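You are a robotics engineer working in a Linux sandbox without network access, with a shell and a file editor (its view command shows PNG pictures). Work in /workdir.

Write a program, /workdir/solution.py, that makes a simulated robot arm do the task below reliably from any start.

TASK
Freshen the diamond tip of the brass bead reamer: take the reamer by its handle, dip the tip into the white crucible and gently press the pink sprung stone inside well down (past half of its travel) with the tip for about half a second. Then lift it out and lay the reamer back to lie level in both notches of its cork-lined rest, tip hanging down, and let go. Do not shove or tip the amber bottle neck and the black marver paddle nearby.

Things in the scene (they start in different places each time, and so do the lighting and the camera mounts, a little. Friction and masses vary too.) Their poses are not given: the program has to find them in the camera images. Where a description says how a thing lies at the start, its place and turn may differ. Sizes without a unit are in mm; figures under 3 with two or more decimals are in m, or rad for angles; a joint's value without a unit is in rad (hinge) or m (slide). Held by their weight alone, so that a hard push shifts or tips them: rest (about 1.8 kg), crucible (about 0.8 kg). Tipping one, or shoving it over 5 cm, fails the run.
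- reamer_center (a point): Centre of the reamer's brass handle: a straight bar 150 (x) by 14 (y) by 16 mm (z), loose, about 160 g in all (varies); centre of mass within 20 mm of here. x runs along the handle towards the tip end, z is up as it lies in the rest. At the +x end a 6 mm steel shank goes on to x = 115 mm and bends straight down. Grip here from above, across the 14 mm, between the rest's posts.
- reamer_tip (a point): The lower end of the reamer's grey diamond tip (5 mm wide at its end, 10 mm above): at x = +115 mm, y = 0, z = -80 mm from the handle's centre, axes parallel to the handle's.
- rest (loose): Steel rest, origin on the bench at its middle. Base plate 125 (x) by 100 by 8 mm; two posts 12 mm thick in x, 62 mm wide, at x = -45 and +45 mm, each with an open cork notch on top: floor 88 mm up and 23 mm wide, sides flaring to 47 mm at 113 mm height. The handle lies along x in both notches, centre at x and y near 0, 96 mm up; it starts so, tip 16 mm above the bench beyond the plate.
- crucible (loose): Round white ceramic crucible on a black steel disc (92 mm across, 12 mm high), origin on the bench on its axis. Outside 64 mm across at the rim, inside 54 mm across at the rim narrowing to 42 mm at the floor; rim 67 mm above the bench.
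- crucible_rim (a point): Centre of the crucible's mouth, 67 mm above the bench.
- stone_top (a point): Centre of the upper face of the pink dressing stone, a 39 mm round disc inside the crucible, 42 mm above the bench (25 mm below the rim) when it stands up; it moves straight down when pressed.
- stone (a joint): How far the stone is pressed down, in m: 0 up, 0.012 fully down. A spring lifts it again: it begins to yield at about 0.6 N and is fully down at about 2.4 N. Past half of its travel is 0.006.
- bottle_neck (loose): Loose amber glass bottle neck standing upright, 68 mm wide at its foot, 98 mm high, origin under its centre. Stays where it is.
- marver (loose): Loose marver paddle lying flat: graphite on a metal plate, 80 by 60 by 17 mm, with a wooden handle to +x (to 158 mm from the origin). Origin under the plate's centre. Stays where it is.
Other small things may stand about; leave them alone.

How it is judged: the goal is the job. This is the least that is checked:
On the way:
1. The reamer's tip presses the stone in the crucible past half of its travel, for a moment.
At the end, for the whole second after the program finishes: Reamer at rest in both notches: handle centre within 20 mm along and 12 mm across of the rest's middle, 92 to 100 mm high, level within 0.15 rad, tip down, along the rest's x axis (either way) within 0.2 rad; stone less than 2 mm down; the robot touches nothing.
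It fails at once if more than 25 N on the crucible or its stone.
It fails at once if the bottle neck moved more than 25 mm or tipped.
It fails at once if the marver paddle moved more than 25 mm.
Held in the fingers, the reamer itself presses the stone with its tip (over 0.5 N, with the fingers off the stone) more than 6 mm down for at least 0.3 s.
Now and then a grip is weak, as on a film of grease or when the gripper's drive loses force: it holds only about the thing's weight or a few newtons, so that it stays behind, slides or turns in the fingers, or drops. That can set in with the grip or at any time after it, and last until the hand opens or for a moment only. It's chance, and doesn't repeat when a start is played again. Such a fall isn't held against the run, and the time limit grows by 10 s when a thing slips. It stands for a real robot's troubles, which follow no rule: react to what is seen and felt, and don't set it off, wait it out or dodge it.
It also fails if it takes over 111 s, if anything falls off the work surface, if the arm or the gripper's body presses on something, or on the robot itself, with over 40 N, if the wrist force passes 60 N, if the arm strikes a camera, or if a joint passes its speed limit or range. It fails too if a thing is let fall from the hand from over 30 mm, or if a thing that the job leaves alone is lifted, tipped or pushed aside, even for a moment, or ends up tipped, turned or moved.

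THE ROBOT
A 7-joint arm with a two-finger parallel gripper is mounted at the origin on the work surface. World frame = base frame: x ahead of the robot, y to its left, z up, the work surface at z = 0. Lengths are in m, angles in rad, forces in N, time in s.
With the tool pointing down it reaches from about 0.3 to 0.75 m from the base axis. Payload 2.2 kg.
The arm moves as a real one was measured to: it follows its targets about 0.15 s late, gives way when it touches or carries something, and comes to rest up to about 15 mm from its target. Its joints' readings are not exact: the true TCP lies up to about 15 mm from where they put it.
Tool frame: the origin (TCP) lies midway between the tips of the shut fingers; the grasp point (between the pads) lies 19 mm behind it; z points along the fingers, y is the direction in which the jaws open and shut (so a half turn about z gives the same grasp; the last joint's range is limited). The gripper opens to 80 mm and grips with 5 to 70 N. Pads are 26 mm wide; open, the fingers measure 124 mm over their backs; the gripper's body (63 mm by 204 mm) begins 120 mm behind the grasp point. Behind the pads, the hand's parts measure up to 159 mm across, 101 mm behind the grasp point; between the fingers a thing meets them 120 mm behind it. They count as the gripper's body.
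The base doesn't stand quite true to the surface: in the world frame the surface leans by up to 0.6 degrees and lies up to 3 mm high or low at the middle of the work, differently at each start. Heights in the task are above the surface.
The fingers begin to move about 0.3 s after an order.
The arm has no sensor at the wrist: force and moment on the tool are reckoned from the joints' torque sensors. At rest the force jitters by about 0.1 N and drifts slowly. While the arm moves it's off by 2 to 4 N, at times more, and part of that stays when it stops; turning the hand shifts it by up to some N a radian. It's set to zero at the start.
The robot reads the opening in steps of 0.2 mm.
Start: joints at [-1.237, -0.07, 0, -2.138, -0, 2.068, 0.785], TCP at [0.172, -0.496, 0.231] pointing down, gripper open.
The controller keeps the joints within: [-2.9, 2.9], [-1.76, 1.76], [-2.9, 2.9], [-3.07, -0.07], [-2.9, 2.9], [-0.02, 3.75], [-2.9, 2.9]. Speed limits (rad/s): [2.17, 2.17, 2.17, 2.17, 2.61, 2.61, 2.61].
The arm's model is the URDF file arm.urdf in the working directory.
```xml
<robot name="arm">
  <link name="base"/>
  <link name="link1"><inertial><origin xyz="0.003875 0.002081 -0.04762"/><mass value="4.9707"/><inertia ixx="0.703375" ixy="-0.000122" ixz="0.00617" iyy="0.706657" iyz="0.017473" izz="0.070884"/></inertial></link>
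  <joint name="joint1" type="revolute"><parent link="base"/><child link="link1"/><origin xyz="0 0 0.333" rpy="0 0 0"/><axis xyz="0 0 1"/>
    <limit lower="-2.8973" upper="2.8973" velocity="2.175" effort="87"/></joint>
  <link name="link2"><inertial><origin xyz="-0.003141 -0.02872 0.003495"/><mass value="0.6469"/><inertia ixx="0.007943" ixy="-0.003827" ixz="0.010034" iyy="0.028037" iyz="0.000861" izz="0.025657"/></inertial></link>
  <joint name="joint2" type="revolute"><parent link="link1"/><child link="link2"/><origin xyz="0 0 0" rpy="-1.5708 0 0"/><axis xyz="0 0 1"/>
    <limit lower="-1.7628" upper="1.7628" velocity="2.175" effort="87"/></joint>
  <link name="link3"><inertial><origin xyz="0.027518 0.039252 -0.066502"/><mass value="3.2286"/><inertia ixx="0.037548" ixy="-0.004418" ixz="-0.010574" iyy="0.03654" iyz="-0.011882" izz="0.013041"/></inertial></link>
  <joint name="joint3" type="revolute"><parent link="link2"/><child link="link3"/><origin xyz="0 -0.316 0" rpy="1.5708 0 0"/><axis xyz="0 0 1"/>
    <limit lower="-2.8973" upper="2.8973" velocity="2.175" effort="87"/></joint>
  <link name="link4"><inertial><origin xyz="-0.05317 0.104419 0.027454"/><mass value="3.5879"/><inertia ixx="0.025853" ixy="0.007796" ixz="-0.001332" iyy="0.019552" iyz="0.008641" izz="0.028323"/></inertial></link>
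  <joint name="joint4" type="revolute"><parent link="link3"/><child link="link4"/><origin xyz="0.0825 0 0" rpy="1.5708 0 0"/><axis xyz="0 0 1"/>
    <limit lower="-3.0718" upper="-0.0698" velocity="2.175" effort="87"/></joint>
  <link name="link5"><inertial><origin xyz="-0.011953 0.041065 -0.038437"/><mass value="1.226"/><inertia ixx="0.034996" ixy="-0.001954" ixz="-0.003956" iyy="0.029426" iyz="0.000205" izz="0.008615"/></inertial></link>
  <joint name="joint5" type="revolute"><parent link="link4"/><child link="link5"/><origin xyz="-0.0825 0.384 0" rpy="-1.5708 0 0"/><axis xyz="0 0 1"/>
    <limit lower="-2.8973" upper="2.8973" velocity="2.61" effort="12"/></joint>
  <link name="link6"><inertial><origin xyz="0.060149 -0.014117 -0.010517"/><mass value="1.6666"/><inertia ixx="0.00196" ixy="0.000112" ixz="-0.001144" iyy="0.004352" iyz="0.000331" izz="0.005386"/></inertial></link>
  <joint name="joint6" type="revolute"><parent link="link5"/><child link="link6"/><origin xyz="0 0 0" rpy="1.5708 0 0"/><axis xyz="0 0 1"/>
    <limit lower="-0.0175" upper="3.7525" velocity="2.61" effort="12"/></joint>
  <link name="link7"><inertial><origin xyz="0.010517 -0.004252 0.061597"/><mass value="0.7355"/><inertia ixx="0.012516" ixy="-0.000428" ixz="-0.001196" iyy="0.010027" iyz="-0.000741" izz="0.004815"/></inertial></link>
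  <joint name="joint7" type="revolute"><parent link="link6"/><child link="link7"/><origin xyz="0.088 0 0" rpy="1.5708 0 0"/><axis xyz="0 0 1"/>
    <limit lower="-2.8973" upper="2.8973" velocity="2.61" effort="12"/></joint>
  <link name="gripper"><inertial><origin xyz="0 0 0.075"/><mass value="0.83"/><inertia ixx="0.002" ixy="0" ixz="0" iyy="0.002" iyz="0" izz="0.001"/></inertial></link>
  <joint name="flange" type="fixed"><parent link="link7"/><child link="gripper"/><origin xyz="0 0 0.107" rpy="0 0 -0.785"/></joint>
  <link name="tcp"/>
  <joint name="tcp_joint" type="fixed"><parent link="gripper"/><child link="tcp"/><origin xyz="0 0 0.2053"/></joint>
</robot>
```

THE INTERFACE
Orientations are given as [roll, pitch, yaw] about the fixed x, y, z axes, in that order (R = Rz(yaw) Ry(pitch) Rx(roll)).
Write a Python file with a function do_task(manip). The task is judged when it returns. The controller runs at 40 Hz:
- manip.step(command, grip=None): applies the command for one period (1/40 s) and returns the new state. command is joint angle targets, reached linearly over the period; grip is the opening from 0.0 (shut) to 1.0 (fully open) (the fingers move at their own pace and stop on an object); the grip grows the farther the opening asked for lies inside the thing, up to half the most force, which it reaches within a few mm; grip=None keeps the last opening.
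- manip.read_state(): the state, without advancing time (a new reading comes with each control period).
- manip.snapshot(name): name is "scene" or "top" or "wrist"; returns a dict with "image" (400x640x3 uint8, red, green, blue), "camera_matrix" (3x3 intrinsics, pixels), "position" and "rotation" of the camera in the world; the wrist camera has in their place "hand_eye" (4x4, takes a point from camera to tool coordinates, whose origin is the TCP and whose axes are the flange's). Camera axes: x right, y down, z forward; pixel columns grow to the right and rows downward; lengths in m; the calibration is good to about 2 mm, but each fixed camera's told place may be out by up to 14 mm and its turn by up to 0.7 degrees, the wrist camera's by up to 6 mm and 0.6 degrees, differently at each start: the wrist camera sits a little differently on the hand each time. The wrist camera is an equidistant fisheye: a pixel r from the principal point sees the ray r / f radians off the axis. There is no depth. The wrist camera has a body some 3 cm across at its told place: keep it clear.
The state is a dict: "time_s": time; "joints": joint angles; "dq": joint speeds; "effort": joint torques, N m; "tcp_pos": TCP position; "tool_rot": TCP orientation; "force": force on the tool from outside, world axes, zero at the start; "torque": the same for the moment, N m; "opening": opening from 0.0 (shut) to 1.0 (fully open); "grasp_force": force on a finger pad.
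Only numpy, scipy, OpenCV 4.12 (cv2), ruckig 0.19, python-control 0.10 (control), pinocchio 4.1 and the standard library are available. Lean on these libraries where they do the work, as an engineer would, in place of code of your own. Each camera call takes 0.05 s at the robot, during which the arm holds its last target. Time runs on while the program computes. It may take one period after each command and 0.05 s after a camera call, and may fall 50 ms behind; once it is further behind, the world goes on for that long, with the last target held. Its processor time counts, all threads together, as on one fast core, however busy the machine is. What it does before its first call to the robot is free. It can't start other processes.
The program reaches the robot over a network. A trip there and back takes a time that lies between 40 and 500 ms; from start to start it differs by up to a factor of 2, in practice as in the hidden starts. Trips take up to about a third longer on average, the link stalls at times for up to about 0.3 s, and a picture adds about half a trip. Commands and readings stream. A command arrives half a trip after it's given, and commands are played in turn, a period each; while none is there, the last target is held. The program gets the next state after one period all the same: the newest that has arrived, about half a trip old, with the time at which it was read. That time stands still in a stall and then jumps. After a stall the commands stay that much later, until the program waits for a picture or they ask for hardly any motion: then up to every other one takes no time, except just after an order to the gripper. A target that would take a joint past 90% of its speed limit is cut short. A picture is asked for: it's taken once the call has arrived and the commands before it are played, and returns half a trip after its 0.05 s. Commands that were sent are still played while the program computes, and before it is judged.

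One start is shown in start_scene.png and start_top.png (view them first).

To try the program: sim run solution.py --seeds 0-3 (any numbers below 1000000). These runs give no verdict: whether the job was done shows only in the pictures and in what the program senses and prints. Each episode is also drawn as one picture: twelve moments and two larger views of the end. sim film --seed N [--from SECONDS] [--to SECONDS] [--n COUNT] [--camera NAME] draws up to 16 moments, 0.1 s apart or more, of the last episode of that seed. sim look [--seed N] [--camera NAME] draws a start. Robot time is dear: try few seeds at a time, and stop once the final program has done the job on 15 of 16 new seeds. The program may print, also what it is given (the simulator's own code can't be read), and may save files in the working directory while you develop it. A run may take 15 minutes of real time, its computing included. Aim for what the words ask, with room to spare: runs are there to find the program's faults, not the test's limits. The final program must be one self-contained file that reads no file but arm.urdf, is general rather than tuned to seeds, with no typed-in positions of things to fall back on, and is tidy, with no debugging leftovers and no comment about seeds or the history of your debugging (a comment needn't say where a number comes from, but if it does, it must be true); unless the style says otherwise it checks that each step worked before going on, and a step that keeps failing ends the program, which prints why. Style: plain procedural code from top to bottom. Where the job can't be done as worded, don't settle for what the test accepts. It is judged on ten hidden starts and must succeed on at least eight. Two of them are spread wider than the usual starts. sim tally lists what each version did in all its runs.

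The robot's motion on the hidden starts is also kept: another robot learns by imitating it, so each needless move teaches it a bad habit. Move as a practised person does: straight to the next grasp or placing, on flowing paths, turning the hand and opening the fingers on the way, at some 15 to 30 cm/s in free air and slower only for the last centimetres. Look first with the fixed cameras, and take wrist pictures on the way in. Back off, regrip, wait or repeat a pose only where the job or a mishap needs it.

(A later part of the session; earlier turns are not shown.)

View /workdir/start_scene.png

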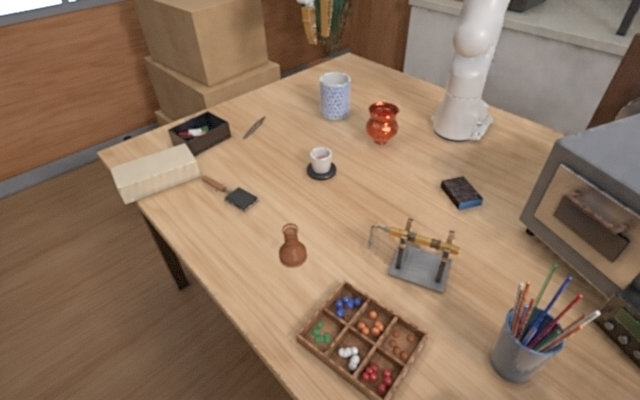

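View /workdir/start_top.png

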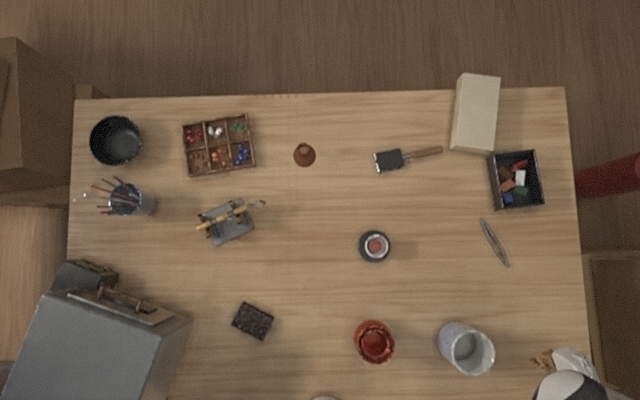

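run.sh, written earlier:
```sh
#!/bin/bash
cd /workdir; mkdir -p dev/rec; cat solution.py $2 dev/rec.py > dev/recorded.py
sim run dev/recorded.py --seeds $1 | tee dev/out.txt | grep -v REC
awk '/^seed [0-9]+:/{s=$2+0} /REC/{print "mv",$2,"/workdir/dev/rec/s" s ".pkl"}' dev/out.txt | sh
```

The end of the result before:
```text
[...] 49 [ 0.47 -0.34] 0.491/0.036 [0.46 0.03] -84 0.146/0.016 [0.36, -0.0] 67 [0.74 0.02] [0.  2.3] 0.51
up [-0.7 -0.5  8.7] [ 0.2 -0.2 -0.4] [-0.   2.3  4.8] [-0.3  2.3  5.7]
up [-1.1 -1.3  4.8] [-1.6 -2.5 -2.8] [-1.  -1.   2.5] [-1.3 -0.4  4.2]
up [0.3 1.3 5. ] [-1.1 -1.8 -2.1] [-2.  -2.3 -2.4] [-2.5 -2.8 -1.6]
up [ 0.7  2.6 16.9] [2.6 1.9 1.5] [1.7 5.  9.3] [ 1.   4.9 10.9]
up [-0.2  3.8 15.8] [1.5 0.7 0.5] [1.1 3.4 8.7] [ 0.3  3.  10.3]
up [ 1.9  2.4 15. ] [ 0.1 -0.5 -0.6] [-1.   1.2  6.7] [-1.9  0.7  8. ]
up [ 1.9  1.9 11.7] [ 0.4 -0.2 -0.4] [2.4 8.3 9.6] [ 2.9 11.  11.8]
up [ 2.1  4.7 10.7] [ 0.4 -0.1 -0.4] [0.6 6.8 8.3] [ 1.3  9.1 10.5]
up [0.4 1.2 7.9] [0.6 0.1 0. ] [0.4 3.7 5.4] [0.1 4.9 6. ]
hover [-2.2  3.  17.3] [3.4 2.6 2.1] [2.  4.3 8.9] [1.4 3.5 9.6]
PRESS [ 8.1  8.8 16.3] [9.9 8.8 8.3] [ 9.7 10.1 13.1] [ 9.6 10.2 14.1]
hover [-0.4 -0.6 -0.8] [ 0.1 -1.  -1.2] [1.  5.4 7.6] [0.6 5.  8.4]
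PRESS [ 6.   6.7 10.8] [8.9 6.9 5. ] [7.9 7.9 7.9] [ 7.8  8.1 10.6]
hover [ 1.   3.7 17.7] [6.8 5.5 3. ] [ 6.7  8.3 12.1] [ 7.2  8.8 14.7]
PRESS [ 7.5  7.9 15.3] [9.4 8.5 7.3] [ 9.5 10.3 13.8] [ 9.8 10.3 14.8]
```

```bash
cd /workdir; PYTHONPATH=dev python3 - <<'E'
from ed import *
B("def fit(","    share = ",'''def fit(view, model, frame, slack):
    """Refine a pose, letting it shift and turn by about slack along and about its own axes.

    Returns the pose and the share of the outline in sight that lies on a matching edge.
    """
    change = np.zeros(6)
    for reach in (4, 3, 2):
        edge, normal, found, in_sight = find_edges(view, model, frame @ nudges(change * slack)[0], reach)
        for _ in range(4):
            trials = frame @ nudges((change + 1e-3 * np.eye(7, 6, -1)) * slack)
            misses = ((project(view, apply(trials, model[:, :3])) - edge) * normal).sum(-1)
            miss, slopes = misses[0], (misses[1:] - misses[0]) / 1e-3
            weighted = slopes * found / (1 + (4 * miss / reach) ** 2)
            change -= np.linalg.solve(weighted @ slopes.T + np.eye(6), weighted @ miss + change)
''')
R("change[:6] * slack)[0], share","change * slack)[0], share")
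R("maps.yellow - 0.5 * maps.grey","maps.yellow - 0.2 * maps.grey")
R("if score < 0.03:","if score < 0.015:")
R("np.arange(0.15, 0.86, CELL), np.arange(-0.6, 0.6, CELL)","np.arange(0.24, 0.86, CELL), span(0.54, CELL)")
R("cv2.MORPH_ELLIPSE, (9, 9)","cv2.MORPH_ELLIPSE, (11, 11)")
R("(r - g) / 0.12, -g / 0.4","(r - g) / 0.08, -g / 0.3")
R("PRESS_DEPTH = 0.0105\nGOOD_DEPTH = 0.008","PRESS_DEPTH = 0.012\nGOOD_DEPTH = 0.0085")
B("def see_rest(","def see_stone_depth",'''def see_rest(view, guess, reach):
    """The rest, from its base plate, within reach of the guess; None if it is not seen."""
    places = grid(span(reach, 0.004), span(reach, 0.004), yaw=span(0.1, 0.05))
    rest, share = fit(view, PLATE, search(view, PLATE, guess @ places), [0.01, 0.01, 0.02, 0, 0, 0.1])
    note("rest", rest, share)
    return rest if share > 0.45 else None


def see_reamer_in_rest(view, rest):
    """The reamer lying in both notches; None if it does not."""
    places = grid(span(0.030, 0.0015), span(0.008, 0.002), REST_HEIGHT + span(0.005, 0.005), yaw=span(0.06, 0.03))
    reamer, share = fit(view, REAMER, search(view, REAMER, rest @ places), [0.01, 0.01, 0.01, 0, 0, 0.1])
    note("reamer in rest", inverse(rest) @ reamer, share)
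    return reamer if share > 0.42 else None


def see_held(view, held, pitch=0.05):
    guess = search(view, REAMER, view.tool @ held @ grid(span(0.006, 0.001), span(.002, .002), span(0.004, 0.002), pitch=span(3*pitch, 0.03)))
    reamer, share = fit(view, REAMER, guess, [0.003, 0.002, 0.003, 0, pitch, 0.02])
    note("held", inverse(held) @ inverse(view.tool) @ reamer, share)
    hide_reamer(view, reamer)
    return inverse(view.tool) @ reamer


def hide_reamer(view, reamer):
    for ends, width, z in (((-0.075, 0.088), 0.008, 0), ((0.088, 0.118), 0.003, 0), ((0.110, 0.120), 0.005, -0.07)):
        hide(view, apply(reamer, list(itertools.product(ends, (-width, width), (z,)))))


def see_crucible(view, guess, reach):
    places = guess @ grid(span(reach, 0.003), span(reach, 0.003))
    crucible = search(view, np.vstack([CRUCIBLE, STONE])[::3], places)
    crucible, share = fit(view, CRUCIBLE, crucible, [0.01, 0.01, 0.02, 0.02, 0.02, 0])
    note("crucible", crucible, share)
    if share < 0.4:
        raise RuntimeError("the wrist camera does not show the crucible")
    return crucible


''')
R("see_held(view, GRASP)","see_held(view, inverse(view.tool) @ reamer, 0.0)")
R("    grasp = reamer @ inverse(GRASP)\n","    rest[2, 3] = reamer[2, 3] - REST_HEIGHT\n    grasp = reamer @ inverse(GRASP)\n")
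R("leg(raised(touch, CARRY_HEIGHT - 0.122) @ inverse(GRASP)","leg(raised(touch, CARRY_HEIGHT - 0.122) @ pose((0.012, 0, 0)) @ inverse(GRASP)")
R("    robot.held = see_held(view, robot.held)\n","    see_held(view, robot.held)\n")
E
OMP_NUM_THREADS=1 python3 dev/t7.py | awk '{print}' | cut -c1-100 | sed 's/\[[^]]*\]//g' | paste - - ; dev/run.sh 3-10
```

```text
0  0.623/0.126  -114 0.117/0.005  105   	1  0.649/0.048  -72 0.068/0.011  90   0.47
2  0.616/0.108  -108 0.068/0.005  95   0.4	3  0.537/0.036  -90 0.085/0.013  98   0.46
4  0.661/0.048  -108 0.093/0.012  100   0.46	5  0.578/0.103  -102 0.088/0.005  102   0.46
6  0.402/0.053  -96 0.088/0.005  98   0.46	7  0.652/0.041  -102 0.078/0.006  102   
8  0.542/0.114  -78 0.106/0.005  102   0.4	9  0.551/0.058  -78 0.112/0.005  103   0.46
10  0.434/0.058  -108 0.050/0.007  96   0.	11  0.578/0.060  -114 0.090/0.012  101   0.
12  0.645/0.093  -108 0.068/0.006  101  	13  0.499/0.030  -102 0.080/0.005  65   0.
14  0.626/0.097  -78 0.064/0.006  106   0.45	15  0.398/0.038  -114 0.081/0.010  58   0.4
16  0.542/0.049  -96 0.087/0.011  102   0.44	17  0.487/0.029  -96 0.046/0.008  20   0.45
18  0.590/0.043  -114 0.071/0.015  100   0	19  0.409/0.069  -108 0.067/0.006  95   0.
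20  0.467/0.148  -90 0.078/0.005  96   0.46	21  0.471/0.089  -108 0.069/0.005  97   0
22  0.567/0.033  -84 0.093/0.006  102   0.4	23  0.517/0.079  -108 0.073/0.007  100   
24  0.473/0.027  -90 0.049/0.013  102   0.	25  0.321/0.022  -96 0.088/0.008  57   0.44
26  0.534/0.039  -84 0.078/0.007  96   0.44	27  0.591/0.066  -102 0.085/0.005  103   0.
28  0.602/0.058  -114 0.095/0.019  98   0	29  0.631/0.035  -102 0.084/0.005  108   0.4
30  0.581/0.045  -84 0.072/0.006  100   0.4	31  0.559/0.162  -90 0.056/0.005  93   0.44
32  0.632/0.060  -96 0.088/0.005  104   0.44	33  0.728/0.041  -78 0.082/0.006  106   0.44
34  0.361/0.028  -84 0.057/0.011  90   0.4	35  0.511/0.037  -72 0.073/0.005  94   0.4
36  0.507/0.032  -96 0.098/0.005  97   0.44	37  0.512/0.065  -78 0.061/0.008  108   0.4
38  0.416/0.036  -84 0.087/0.008  94   0.45	39  0.606/0.064  -102 0.075/0.004  103   0.44
40  0.524/0.023  -108 0.064/0.016  95   0	41  0.488/0.111  -108 0.066/0.003  101   0.
42  0.432/0.063  -84 0.050/0.004  105   0.44	43  0.706/0.070  -78 0.097/0.006  98   0.44
44  0.580/0.043  -66 0.088/0.005  103   0.44	45  0.599/0.077  -78 0.046/0.008  109   0
46  0.485/0.064  -78 0.063/0.005  100   0.44	47  0.649/0.057  -108 0.073/0.005  107   0
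48  0.706/0.042  -84 0.076/0.006  105   0.4	49  0.456/0.027  -84 0.085/0.007  93   0.44
seed 3: ran (20.05 s, 0.96 s of it while the program computed)
  peaks (forces smoothed over 0.04 s; joint_speed as a share of its limit): {'wrist_N': 4.36, 'joint_speed': 0.5}
  printed:
    fingers [1.4, 0.8, -3.4, 2.3, -2.9, -0.8] 0.91
    rest [541.3, 61.8, -10.4, 0.0, 0.0, -1487.3] 0.82
    reamer in rest [-5.8, -3.4, 107.3, 0.0, 0.0, 13.7] 0.69
    track [-0.1, -0.2, 1.4, 0.3, 0.1, 3.2] 0
    0.1453416149068323 34.99977171421051 [ 0.12  0.19  0.   -2.24 -0.    2.43  2.38]
    rest [540.3, 64.5, -8.2, 0.0, 0.0, -1478.1] 0.77
    held [-3.6, 0.2, -1.8, 0.0, 0.0, -3.2] 0.74
    turn (np.float64(0.09999999999999876), np.float64(-0.09999999999999876))
    held [0.1, -0.0, 0.8, -0.0, -12.7, 0.2] 0.81
    crucible [638.6, -146.7, 4.4, -18.2, -17.9, 0.2] 0.99
    stone [-0.1, 0.1, -4.2, 0.0, 0.0, -0.0] 1.0
    track [-0.3, 1.4, -0.0, -2.6, 0.0, 4.3] 0
    held [0.2, -0.0, 1.1, -0.0, -31.0, 0.2] 0.84
    crucible [638.3, -149.1, -0.6, -18.0, -27.6, 0.3] 0.87
    stone [-0.2, 0.1, -7.8, 0.0, 0.0, -0.0] 0.96
    tip [-1.4, 0.1, 39.8, -30.5, -13.5, -1590.8] 0
    held [0.1, 0.1, 0.6, -0.0, -22.9, 0.5] 0.87
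    rest [546.3, 54.2, -14.5, 0.0, 0.0, -1497.4] 0.97
    rest [540.5, 61.4, -12.7, 0.0, 0.0, -1481.6] 0.91
    reamer in rest [3.2, 0.1, 108.1, 0.0, 0.0, -15.0] 0.69
seed 4: ran (18.77 s, 0.95 s of it while the program computed)
  peaks (forces smoothed over 0.04 s; joint_speed as a share of its limit): {'wrist_N': 5.15, 'joint_speed': 0.57}
  printed:
    fingers [2.7, 0.6, 3.9, 1.9, -0.8, -4.6] 0.88
    rest [568.5, 70.2, -1.7, 0.0, 0.0, -1876.7] 0.86
    reamer in rest [2.2, -3.8, 105.2, 0.0, 0.0, 1.0] 0.65
    track [0.1, -0.3, 1.5, -0.2, -0.7, 2.7] 0
    0.1453416149068323 34.998861104249954 [ 0.12  0.25  0.   -2.14 -0.    2.39  2.78]
    rest [566.1, 72.4, -1.3, 0.0, 0.0, -1872.8] 0.8
    held [-1.3, 0.2, -0.8, 0.0, 0.0, -1.1] 0.83
    turn (np.float64(0.22599637350035473), np.float64(0.2000000000000015))
    held [-0.1, 0.1, -1.3, 0.0, -24.1, -0.8] 0.75
    crucible [651.5, -84.0, 12.8, -19.2, -4.7, 0.0] 1.0
    stone [-0.0, 0.1, -4.0, 0.0, 0.0, -0.0] 1.0
    track [-0.4, 1.7, -0.3, -2.9, 0.7, 4.0] 0
    held [0.0, 0.0, 0.1, 0.0, -30.6, -1.6] 0.78
    crucible [650.6, -86.2, 5.2, -15.2, -13.4, 0.2] 0.88
    stone [-0.1, 0.1, -6.2, -0.0, 0.0, -0.0] 1.0
    tip [-1.4, 0.5, 41.7, -17.9, -17.7, -1682.0] 0
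    held [-0.2, 0.1, 0.1, -0.0, -17.2, 0.1] 0.84
    rest [571.1, 59.8, -7.7, 0.0, 0.0, -1899.1] 0.93
    rest [566.3, 68.7, -4.8, 0.0, 0.0, -1880.1] 0.93
    reamer in rest [0.6, 2.4, 105.5, 0.0, 0.0, 2.9] 0.62
seed 5: ran (19.1 s, 0.96 s of it while the program computed)
  peaks (forces smoothed over 0.04 s; joint_speed as a share of its limit): {'wrist_N': 3.5, 'joint_speed': 0.51}
  printed:
    fingers [5.6, 2.4, 1.7, -3.3, -0.3, 2.9] 0.82
    rest [635.5, 61.4, -4.0, 0.0, 0.0, -1731.6] 0.84
    reamer in rest [-6.7, -2.9, 104.0, 0.0, 0.0, 16.3] 0.63
    track [-0.4, 0.2, 0.9, -0.2, -0.6, 2.2] 0
    0.1453416149068323 34.9984735250473 [ 0.11  0.43  0.   -1.86 -0.    2.29  2.61]
    rest [633.8, 64.2, -2.3, 0.0, 0.0, -1719.4] 0.74
    held [-2.5, -0.0, 0.0, 0.0, 0.0, -6.5] 0.84
    turn (np.float64(1.3322676295501878e-15), np.float64(1.3322676295501878e-15))
    held [-0.0, 0.1, -0.7, 0.0, -3.4, -0.1] 0.71
    crucible [503.6, -202.6, 0.3, -19.0, -10.5, 0.1] 0.86
    stone [-0.1, 0.1, -5.4, 0.0, 0.0, -0.0] 0.96
    track [-2.1, 0.4, -0.4, -1.3, 0.3, -2.9] 0
    held [0.0, 0.2, 0.0, 0.0, -26.8, -0.2] 0.77
    crucible [501.5, -199.7, -0.7, -13.4, -11.8, 0.1] 0.83
    stone [-0.1, 0.1, -11.6, -0.0, 0.0, 0.0] 0.98
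    tip [2.2, -2.7, 34.4, -15.0, -15.7, -1728.6] 0
    held [0.1, 0.1, -0.6, -0.0, -24.3, 1.4] 0.68
    rest [634.6, 57.6, -4.5, 0.0, 0.0, -1739.1] 0.81
    rest [634.6, 60.9, -5.4, 0.0, 0.0, -1720.4] 0.85
    reamer in rest [2.2, 1.0, 104.5, 0.0, 0.0, -13.4] 0.59
seed 6: ran (20.97 s, 0.92 s of it while the program computed)
  peaks (forces smoothed over 0.04 s; joint_speed as a share of its limit): {'wrist_N': 3.73, 'joint_speed': 0.54}
  printed:
    fingers [1.4, 2.2, -5.1, 4.2, 2.2, -2.5] 0.88
    rest [536.6, 132.2, 0.8, 0.0, 0.0, -1639.1] 0.95
    reamer in rest [8.5, -0.8, 102.2, 0.0, 0.0, -2.4] 0.73
    track [0.2, -0.3, 1.5, -0.3, -1.2, 3.1] 0
    0.1453416149068323 22.237127646803856 [ 0.23  0.2   0.   -2.21 -0.    2.41  2.65]
    rest [536.2, 133.6, 11.2, 0.0, 0.0, -1646.2] 0.71
    held [-1.8, -0.0, -0.4, 0.0, 0.0, -0.4] 0.81
    turn (np.float64(0.09999999999999876), np.float64(-0.09999999999999876))
    held [-0.1, -0.0, -1.5, 0.0, 53.2, 0.2] 0.68
    crucible [573.3, -157.6, 5.8, -15.8, -9.2, 0.1] 0.9
    stone [-0.1, 0.1, -6.4, 0.0, 0.0, 0.0] 1.0
    track [-1.6, 0.5, -1.6, -0.4, -0.1, 2.4] 0
    held [-0.1, -0.1, -0.9, 0.0, -14.1, -2.1] 0.77
    crucible [573.1, -157.2, 3.9, -15.3, -11.3, 0.1] 0.84
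    stone [-0.1, 0.1, -12.8, -0.0, 0.0, 0.0] 0.92
    tip [-0.9, 0.4, 34.2, -14.2, -0.9, -1743.5] 0
    held [-0.1, 0.1, -1.6, -0.1, 52.8, -2.3] 0.79
    rest [537.3, 133.2, -0.5, 0.0, 0.0, -1636.8] 0.97
    rest [535.3, 131.5, 0.8, 0.0, 0.0, -1643.8] 0.91
    reamer in rest [1.3, 1.7, 100.3, 0.0, 0.0, -20.4] 0.7
seed 7: ran (21.47 s, 1.07 s of it while the program computed)
  peaks (forces smoothed over 0.04 s; joint_speed as a share of its limit): {'wrist_N': 3.91, 'joint_speed': 0.63}
  printed:
    fingers [0.6, -1.0, -2.2, -1.6, -7.3, -4.1] 0.89
    rest [567.3, 197.2, 1.5, 0.0, 0.0, -1758.7] 0.77
    reamer in rest [-2.3, -2.0, 101.4, 0.0, 0.0, -9.2] 0.68
    track [0.2, -0.2, 0.6, 2.3, 3.1, 2.0] 0
    0.1453416149068323 34.99951288104057 [ 0.72  0.35 -0.4  -2.01  0.19  2.33  2.77]
    rest [564.9, 199.6, 2.4, 0.0, 0.0, -1756.4] 0.81
    held [-1.8, -0.2, -0.4, 0.0, 0.0, 3.4] 0.74
    turn (np.float64(1.3322676295501878e-15), np.float64(1.3322676295501878e-15))
    held [-0.6, 0.1, -1.3, -0.0, 38.6, -0.4] 0.65
    crucible [487.5, -282.8, 1.6, -20.3, -14.7, 0.1] 0.89
    stone [-0.1, 0.1, -4.1, 0.0, 0.0, -0.0] 1.0
    track [-0.2, 0.2, -1.0, -1.2, 3.7, 1.8] 0
    held [-0.3, 0.1, -0.2, 0.0, -11.6, -1.0] 0.76
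    crucible [487.6, -277.4, -0.1, -10.6, -15.4, 0.2] 0.82
    stone [-0.1, 0.1, -10.1, -0.0, 0.0, 0.0] 0.98
    tip [-0.9, -5.5, 34.1, -18.3, -7.8, -1761.4] 0
    held [-0.0, 0.3, -0.1, 0.0, -23.7, -3.2] 0.77
    rest [568.3, 194.8, -0.6, 0.0, 0.0, -1755.4] 0.79
    rest [566.8, 196.9, 1.1, 0.0, 0.0, -1751.4] 0.85
    reamer in rest [1.9, 0.3, 99.4, 0.0, 0.0, -15.1] 0.58
seed 8: ran (21.84 s, 1.12 s of it while the program computed)
  peaks (forces smoothed over 0.04 s; joint_speed as a share of its limit): {'wrist_N': 4.39, 'joint_speed': 0.56}
  printed:
    fingers [0.3, -1.3, -2.0, -4.7, 4.2, 4.1] 0.91
    rest [552.0, 203.9, -5.9, 0.0, 0.0, -1319.0] 0.92
    reamer in rest [6.4, -2.9, 104.9, 0.0, 0.0, 0.8] 0.6
    track [-0.2, -0.1, 1.4, 0.1, -3.0, 4.0] 0
    0.1453416149068323 34.992586970329285 [ 0.34  0.3   0.   -2.08 -0.    2.37  2.45]
    rest [549.7, 205.9, -4.3, 0.0, 0.0, -1309.3] 0.75
    held [-2.7, -0.1, -0.9, -0.0, 0.0, -0.9] 0.79
    turn (np.float64(1.3322676295501878e-15), np.float64(1.3322676295501878e-15))
    held [-2.1, 0.1, -2.9, 0.1, 80.5, 1.5] 0.75
    crucible [453.4, -291.6, 3.0, -21.2, -1.2, 0.0] 0.99
    stone [-0.0, 0.1, -2.8, -0.0, 0.0, -0.0] 1.0
    track [-0.4, -0.9, -0.7, 1.2, 0.7, 2.7] 0
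    held [-0.5, 0.0, -0.1, -0.0, 10.0, -0.7] 0.75
    crucible [454.7, -287.1, 1.5, -18.6, -3.2, 0.1] 0.79
    stone [-0.0, 0.1, -8.4, 0.0, 0.0, 0.0] 1.0
    tip [-1.1, -2.4, 31.1, 2.6, 28.1, -1322.4] 0
    held [0.3, 0.0, 1.2, 0.0, -28.1, -1.1] 0.87
    rest [553.1, 201.2, -8.4, 0.0, 0.0, -1317.0] 0.84
    rest [551.0, 203.2, -7.9, 0.0, 0.0, -1319.6] 0.93
    reamer in rest [2.2, 1.0, 105.5, 0.0, 0.0, -6.3] 0.78
seed 9: ran (20.87 s, 1.06 s of it while the program computed)
  peaks (forces smoothed over 0.04 s; joint_speed as a share of its limit): {'wrist_N': 4.81, 'joint_speed': 0.46}
  printed:
    fingers [1.6, 3.2, -2.4, -1.9, 6.5, -1.7] 0.85
    rest [619.1, 92.8, -2.6, 0.0, 0.0, -1327.7] 0.93
    reamer in rest [2.4, 1.9, 102.8, 0.0, 0.0, 2.7] 0.61
    track [0.0, 0.0, 1.1, 0.3, -1.3, 2.6] 0
    0.1453416149068323 34.995596408843994 [ 0.15  0.41  0.   -1.9  -0.    2.31  2.26]
    rest [617.3, 96.1, -2.2, 0.0, 0.0, -1317.1] 0.66
    held [-3.4, 0.1, -1.2, 0.0, 0.0, -4.6] 0.71
    turn (np.float64(1.3322676295501878e-15), np.float64(1.3322676295501878e-15))
    held [-0.0, -0.0, -0.5, -0.0, -25.1, 1.9] 0.7
    crucible [436.8, -316.2, 5.6, -29.2, 5.3, -0.1] 0.92
    stone [0.0, 0.2, -4.3, -0.0, 0.0, 0.0] 1.0
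    track [-0.7, -0.2, 0.1, -1.3, 0.4, 1.8] 0
    held [-0.1, -0.1, -0.7, 0.0, -45.3, -1.3] 0.78
    crucible [438.0, -311.8, 3.8, -30.0, 2.2, 0.0] 0.72
    stone [0.0, 0.2, -11.3, -0.0, 0.0, -0.0] 0.94
    tip [-0.6, -6.9, 36.1, 8.0, -17.0, -1331.1] 0
    held [-0.3, 0.0, -1.1, -0.0, 7.1, -0.4] 0.82
    rest [619.4, 90.9, -3.8, 0.0, 0.0, -1332.1] 0.94
    rest [618.0, 93.1, -2.9, 0.0, 0.0, -1331.8] 0.96
    reamer in rest [3.2, -0.3, 100.1, 0.0, 0.0, 3.7] 0.5
seed 10: ran (20.47 s, 1.03 s of it while the program computed)
  peaks (forces smoothed over 0.04 s; joint_speed as a share of its limit): {'wrist_N': 4.74, 'joint_speed': 0.78}
  printed:
    fingers [-2.1, -3.6, 2.4, 6.7, 0.9, -1.8] 0.93
    rest [546.2, 176.7, 1.2, 0.0, 0.0, -1821.7] 0.88
    reamer in rest [0.7, -5.1, 100.5, 0.0, 0.0, 0.5] 0.53
    track [1.0, -0.6, 1.6, 4.5, 5.3, 2.5] 0
    0.1453416149068323 34.9994520843029 [ 0.9   0.3  -0.6  -2.13  0.24  2.37  2.75]
    rest [544.1, 179.6, 2.4, 0.0, 0.0, -1820.6] 0.68
    held [-2.2, 0.2, -0.1, -0.0, 0.0, -1.2] 0.7
    turn (np.float64(1.3322676295501878e-15), np.float64(1.3322676295501878e-15))
    held [-1.9, 0.1, -3.4, 0.2, 89.1, 3.1] 0.74
    crucible [504.1, -222.8, 4.7, -20.0, -3.2, 0.0] 0.99
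    stone [-0.0, 0.1, -5.2, -0.0, 0.0, -0.0] 1.0
    track [-1.1, 0.4, -0.1, -1.3, 3.7, 2.0] 0
    held [0.4, -0.1, 0.9, 0.0, -32.0, -0.4] 0.74
    crucible [503.4, -218.7, 3.1, -16.9, -4.4, 0.1] 0.79
    stone [-0.0, 0.1, -10.6, -0.0, 0.0, 0.0] 0.96
    tip [-0.5, -5.6, 36.5, -9.8, -20.5, -1823.8] 0
    held [0.4, 0.1, 1.4, 0.0, -13.9, -1.1] 0.79
    rest [548.1, 173.1, 0.0, 0.0, 0.0, -1830.8] 0.84
    rest [544.7, 176.0, -1.4, 0.0, 0.0, -1809.8] 0.78
    reamer in rest [2.2, 1.8, 103.7, 0.0, 0.0, -16.0] 0.62
seed 3 drawn, picture: /workdir/pics/film_15_3.png
seed 4 drawn, picture: /workdir/pics/film_15_4.png
seed 5 drawn, picture: /workdir/pics/film_15_5.png
seed 6 drawn, picture: /workdir/pics/film_15_6.png
seed 7 drawn, picture: /workdir/pics/film_15_7.png
seed 8 drawn, picture: /workdir/pics/film_15_8.png
seed 9 drawn, picture: /workdir/pics/film_15_9.png
seed 10 drawn, picture: /workdir/pics/film_15_10.png
8 run
```

```bash
cd /workdir; python3 dev/replay.py 3,4,8 3,4 240,5,390,150 6 >/dev/null; python3 -c "
import cv2,numpy as np
a=cv2.imread('dev/m.png'); h=a.shape[0]//3;w=a.shape[1]//2
cv2.imwrite('dev/g.png',cv2.resize(np.vstack([np.hstack([a[i*h:i*h+h,j*w:j*w+w] for i in range(3)]) for j in range(2)]),None,fx=.72,fy=.72,interpolation=cv2.INTER_AREA))"; python3 dev/replay.py 3,4,8 1 245,40,375,285 5 >/dev/null; python3 -c "
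import cv2,numpy as np
cv2.imwrite('dev/m.png',np.hstack(np.split(cv2.imread('dev/m.png'),3)))
import pickle
for s in range(11):
  d=pickle.load(open(f'dev/rec/s{s}.pkl','rb')); print(s,[round(x[2]['grasp_force']) for x in d['log'][d['pics'][2][3]::25]])"
```

View /workdir/dev/g.png

View /workdir/dev/m.png

```text
0 [35, 35, 35, 35, 35, 35, 35, 35, 35, 35, 35, 0, 0]
1 [35, 35, 35, 35, 35, 35, 35, 35, 35, 35, 35, 35, 35, 35, 35, 35, 0, 0]
2 [35, 35, 35, 35, 35, 35, 35, 35, 35, 35, 35, 35, 0]
3 [35, 35, 35, 35, 35, 35, 35, 35, 35, 35, 35, 35, 0]
4 [35, 35, 35, 35, 35, 35, 35, 35, 35, 35, 35, 0]
5 [35, 35, 35, 35, 35, 35, 35, 35, 35, 35, 35, 35, 0, 0]
6 [22, 22, 35, 35, 35, 35, 35, 35, 35, 35, 35, 35, 0]
7 [35, 35, 35, 35, 35, 35, 35, 35, 35, 35, 35, 35, 35, 35, 35, 0, 0]
8 [35, 35, 35, 35, 35, 35, 35, 35, 35, 35, 35, 35, 35, 35, 35, 35, 0]
9 [35, 35, 35, 35, 35, 35, 35, 35, 35, 35, 35, 35, 35, 35, 35, 0]
10 [35, 35, 35, 35, 35, 35, 35, 35, 35, 35, 35, 35, 35, 35, 0]
```

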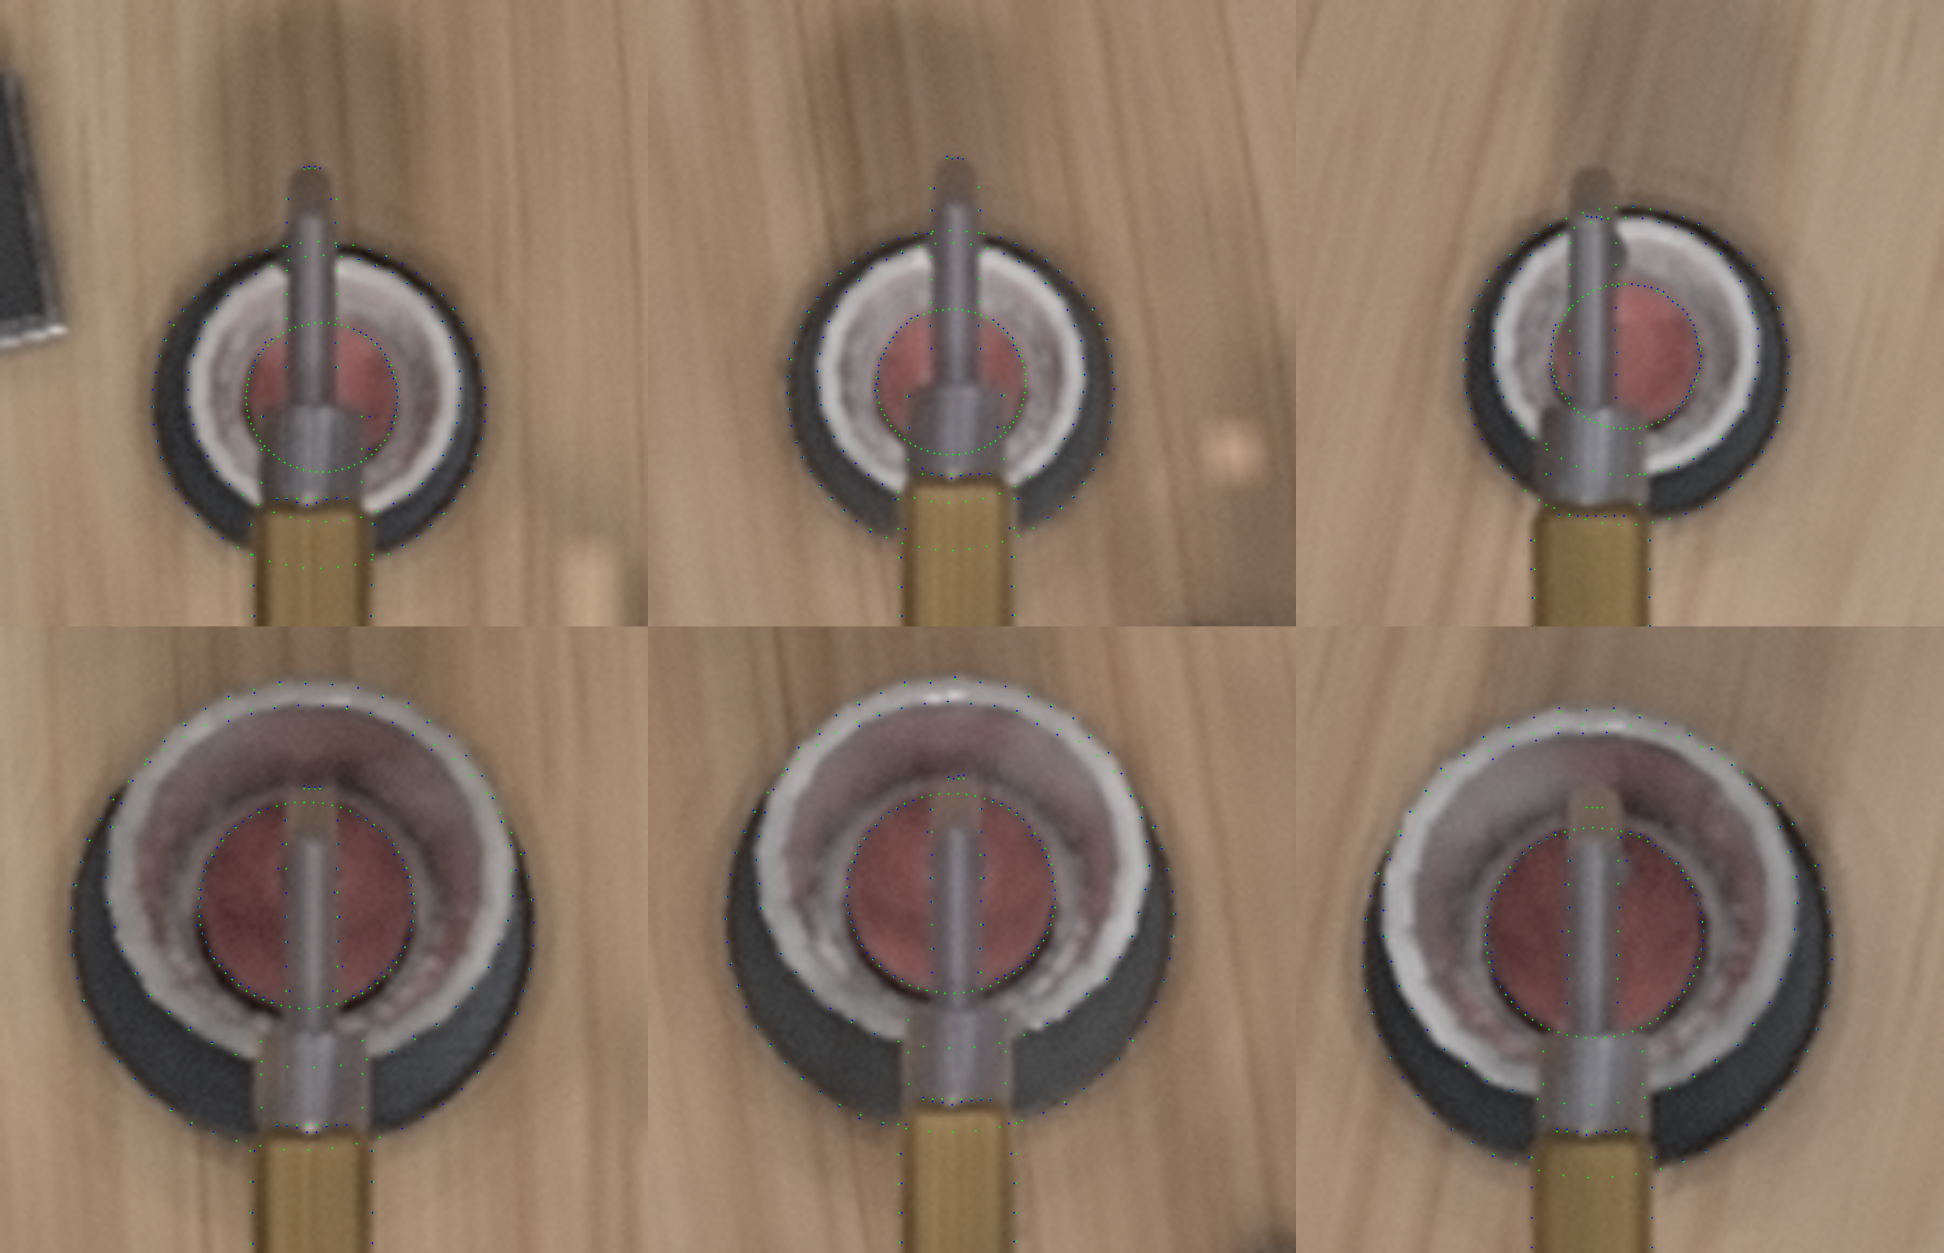

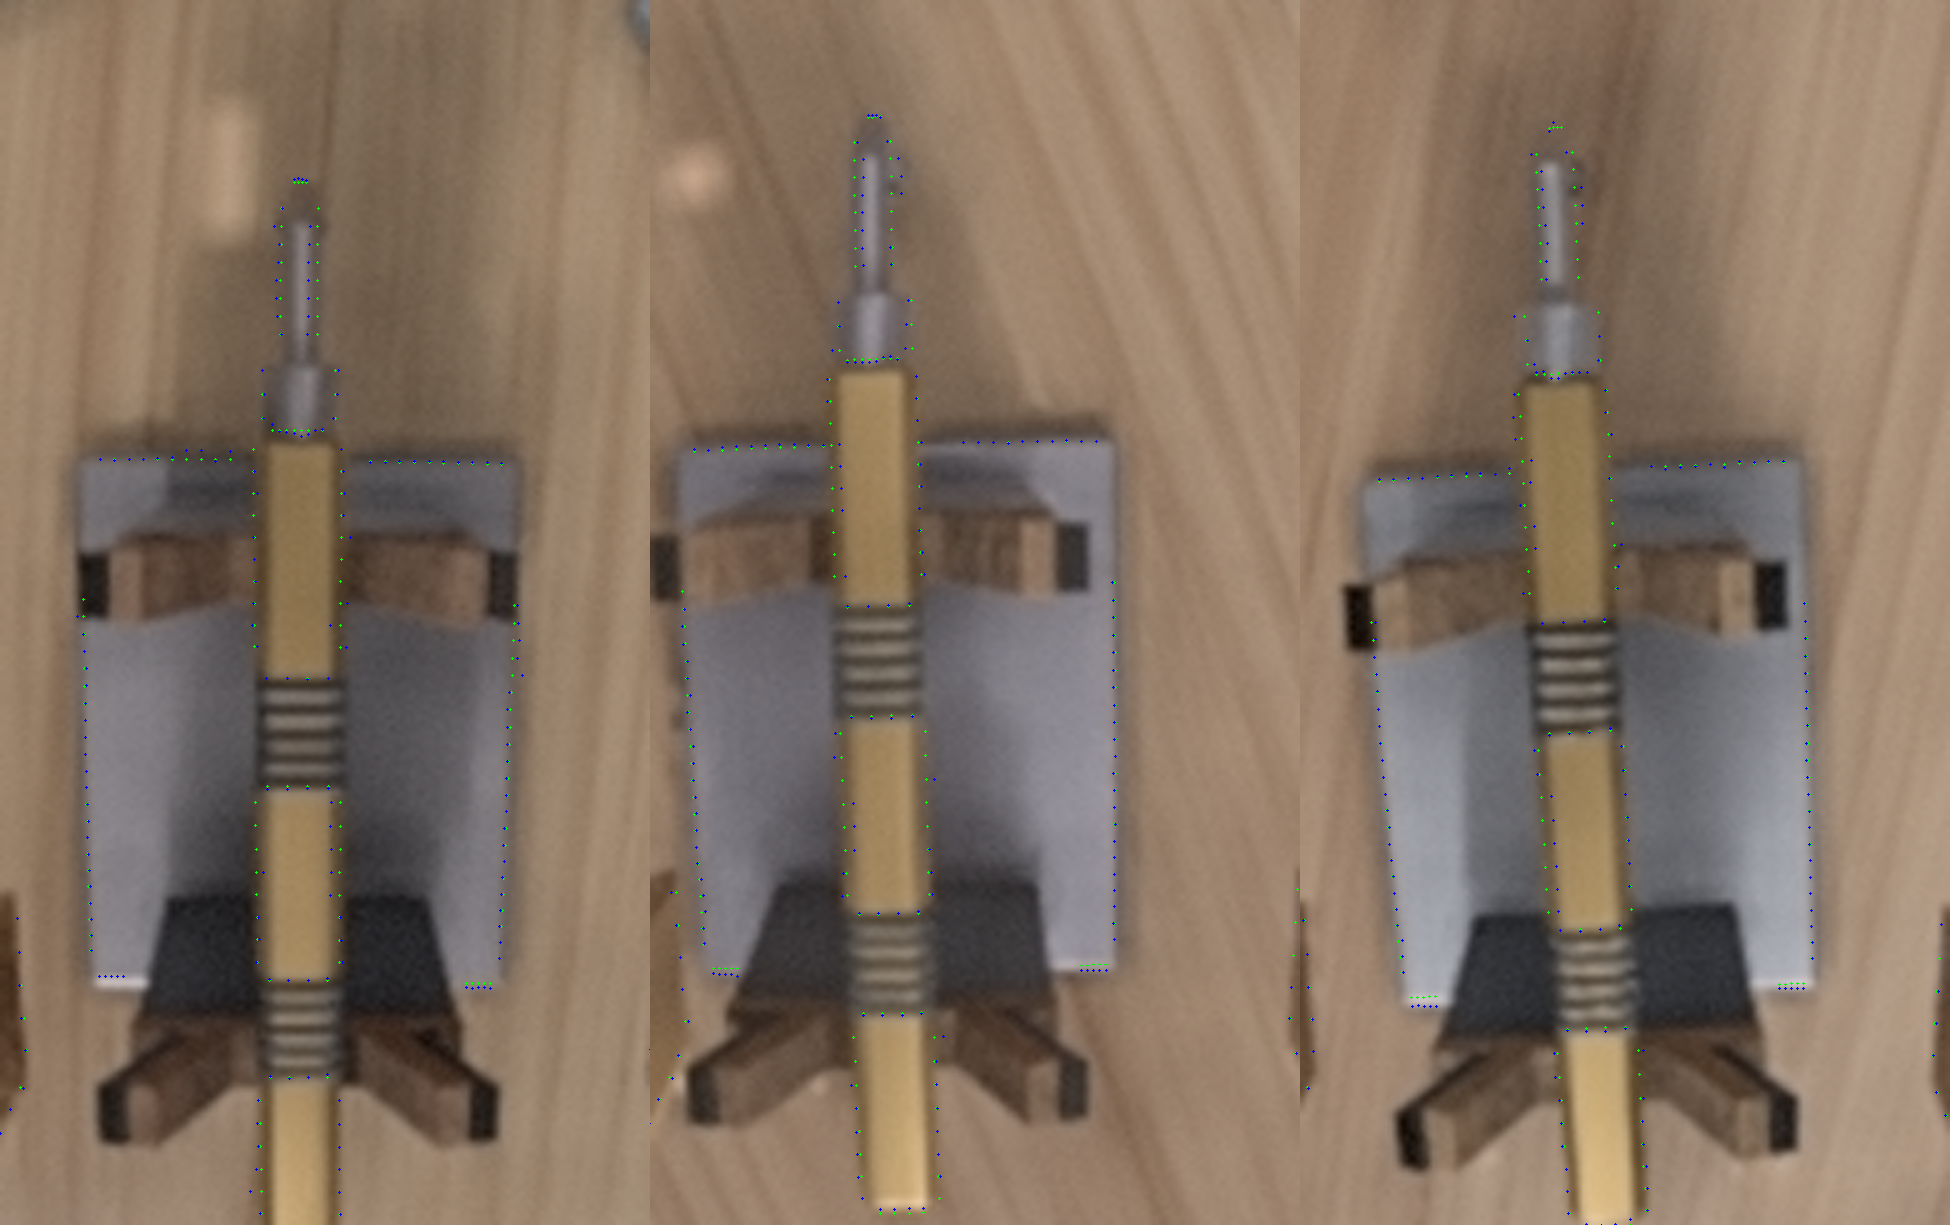

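```bash
cd /workdir; cat > dev/t9.py <<'E'
from replay import *
import glob,io,contextlib,os
np.set_printoptions(suppress=True,linewidth=200,precision=1)
if not os.path.exists('dev/c.pkl'):
 with contextlib.redirect_stdout(io.StringIO()):
  U=[];C=[]
  for f in sorted(glob.glob('dev/p1_*')):
    d=pickle.load(open(f,'rb')); r=NS(mount=None,joints=d['log'][0][0],sense=0,lead=0,grip=1)
    for i in (1,5,6):
        _,p,_,s,_=d['pics'][i]; r.manip=NS(snapshot=lambda n:p,read_state=lambda:s,step=lambda *a:s); v=S.wrist_view(r)
        if i>1:
            c=S.see_crucible(v,S.pose(d['c']),.045); u=int(S.project(v,S.apply(c,[0,0,.042]))[0]); v.clear[:,u-9:u+10]=0; U.append((v,c))
  for s in range(11):
    d,F=replay(s); C.append(dict(h=F[3][1][5:],p=F[4][1][5:],g=F[2][1][5:],r=F[1][2][5:],b=F[5][0][5:]))
  pickle.dump((U,C),open('dev/c.pkl','wb'))
U,C=pickle.load(open('dev/c.pkl','rb'))
def cru(v,c,gam,inner):
    w=NS(**vars(v)); w.image=255*(v.image/255)**gam; c=S.pose(c[:3,3])
    disc=S.circle((0,0,11),46,4,S.DARK,72); eye=S.apply(S.inverse(c),v.camera[:3,3])
    at=disc[:,:3]+(eye-disc[:,:3])*(.056/(eye[2]-.011)); disc=disc[np.hypot(at[:,0],at[:,1])>.035]
    m=np.vstack([disc,S.circle((0,0,67),32,3,-S.DARK,48)]+[S.circle((0,0,67),27,-3,-S.DARK,48)]*inner)
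    c,_=fit0(w,m,c,[.01,.01,.02,.02,.02,0])
    w.image=cv2.merge([v.image[...,0]-v.image[...,1]]*3)
    return 1000*c[2,3],1000*(c-fit0(w,S.STONE,c@S.pose((0,0,-.006)),[0,0,.03,0,0,0])[0])[2,3]
tip=np.array([S.apply(c['p'][0].tool@S.inverse(c['g'][0].tool)@c['g'][1],S.TIP)[2]*1000 for c in C])
print('bench by reamer',np.array([c['r'][1][2,3]*1000-96 for c in C]),np.array([c['g'][1][2,3]*1000-96 for c in C]))
for gam in (1,2.2):
  for inner in (0,1):
    h=np.array([cru(*c['h'],gam,inner) for c in C]);p=np.array([cru(*c['p'],gam,inner) for c in C]);u=np.array([cru(*c,gam,inner) for c in U])
    print(gam,inner)
    for n,x in(('press z',p[:,0]),('hover-press',h[:,0]-p[:,0]),('kin-press',np.array([c['g'][1][2,3]*1000-96 for c in C])-p[:,0]),('up',u[:,1]),('depth',p[:,1]),('depth-geom',p[:,1]-(p[:,0]+42-tip))): print('  %-12s'%n,x,'%.1f %.1f'%(x.mean(),x.std()))
E
python3 dev/t9.py
```

```text
bench by reamer [7.9 4.3 4.3 0.9 7.5 4.  7.  6.9 3.  4.2 5.7] [ 7.7  4.3  4.1 -1.   6.7  4.   6.5  6.5  2.1  3.   5.6]
1 0
  press z      [ 3.4  3.  -0.1 -0.5  5.3 -0.5  4.1  0.4  1.8  3.8  3.4] 2.2 2.0
  hover-press  [-0.2  0.9  1.6  5.6  8.1  1.   2.3  1.8  1.8  2.3  1.9] 2.5 2.2
  kin-press    [ 4.3  1.3  4.2 -0.4  1.4  4.5  2.4  6.1  0.3 -0.9  2.3] 2.3 2.1
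  up           [-1.  -0.6  1.3  0.1 -0.4  0.4] -0.0 0.7
  depth        [ 9.6  9.7  9.   7.9  6.4 11.8 12.8 11.1  8.9 11.2 10.8] 9.9 1.8
  depth-geom   [ 1.8  1.3  3.6  0.9  2.3  1.   4.1  1.7 -1.1  0.9  0.6] 1.5 1.4
1 1
  press z      [4.6 3.8 1.1 1.3 6.4 0.1 5.4 1.8 3.3 4.6 4.5] 3.4 1.9
  hover-press  [-1.1  0.9  0.7  4.1  7.4  0.5  1.9  1.   0.9  1.6  1. ] 1.7 2.2
  kin-press    [ 3.1  0.5  3.  -2.2  0.3  3.9  1.2  4.7 -1.2 -1.7  1.1] 1.2 2.2
  up           [0.1 0.2 2.1 1.  0.2 1.3] 0.8 0.7
  depth        [10.8 10.6 10.1 10.3  8.1 12.6 14.3 12.7 11.2 11.8 12.4] 11.4 1.6
  depth-geom   [ 1.8  1.5  3.5  1.4  2.8  1.2  4.4  1.9 -0.3  0.7  1. ] 1.8 1.3
2.2 0
  press z      [ 2.5  1.7 -1.1 -1.2  4.3 -1.5  2.9 -0.6  0.9  2.9  2.4] 1.2 1.9
  hover-press  [-0.8 -1.2  2.9  6.5  8.6  1.1  2.7  1.9  2.3  2.2  2.5] 2.6 2.7
  kin-press    [5.2 2.6 5.2 0.2 2.4 5.5 3.6 7.1 1.2 0.1 3.3] 3.3 2.2
  up           [-1.6 -1.4 -0.7 -1.7 -1.7 -0.6] -1.3 0.5
  depth        [ 8.4  9.2  7.8  6.7  5.2 10.3 11.6  9.7  7.4  9.4  9.4] 8.6 1.7
  depth-geom   [ 1.5  2.2  3.3  0.4  2.   0.5  4.1  1.2 -1.7  0.1  0.2] 1.3 1.5
2.2 1
  press z      [ 5.   3.   1.3  1.9  6.8 -0.1  5.3  2.3  3.8  4.2  4.6] 3.5 1.9
  hover-press  [-1.2 -1.2  1.6  4.7  7.9  0.9  2.7  1.1  1.1  2.1  1.9] 2.0 2.5
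  kin-press    [ 2.7  1.3  2.8 -2.8 -0.1  4.1  1.2  4.2 -1.7 -1.3  1.1] 1.1 2.2
  up           [-0.7 -0.7  1.4  0.5 -0.4  0.5] 0.1 0.8
  depth        [10.9  9.8 10.5 10.6  8.3 11.4 13.9 13.  11.3 11.2 12. ] 11.2 1.4
  depth-geom   [ 1.6  1.4  3.6  1.2  2.7  0.3  4.   1.7 -0.7  0.5  0.6] 1.5 1.4
```

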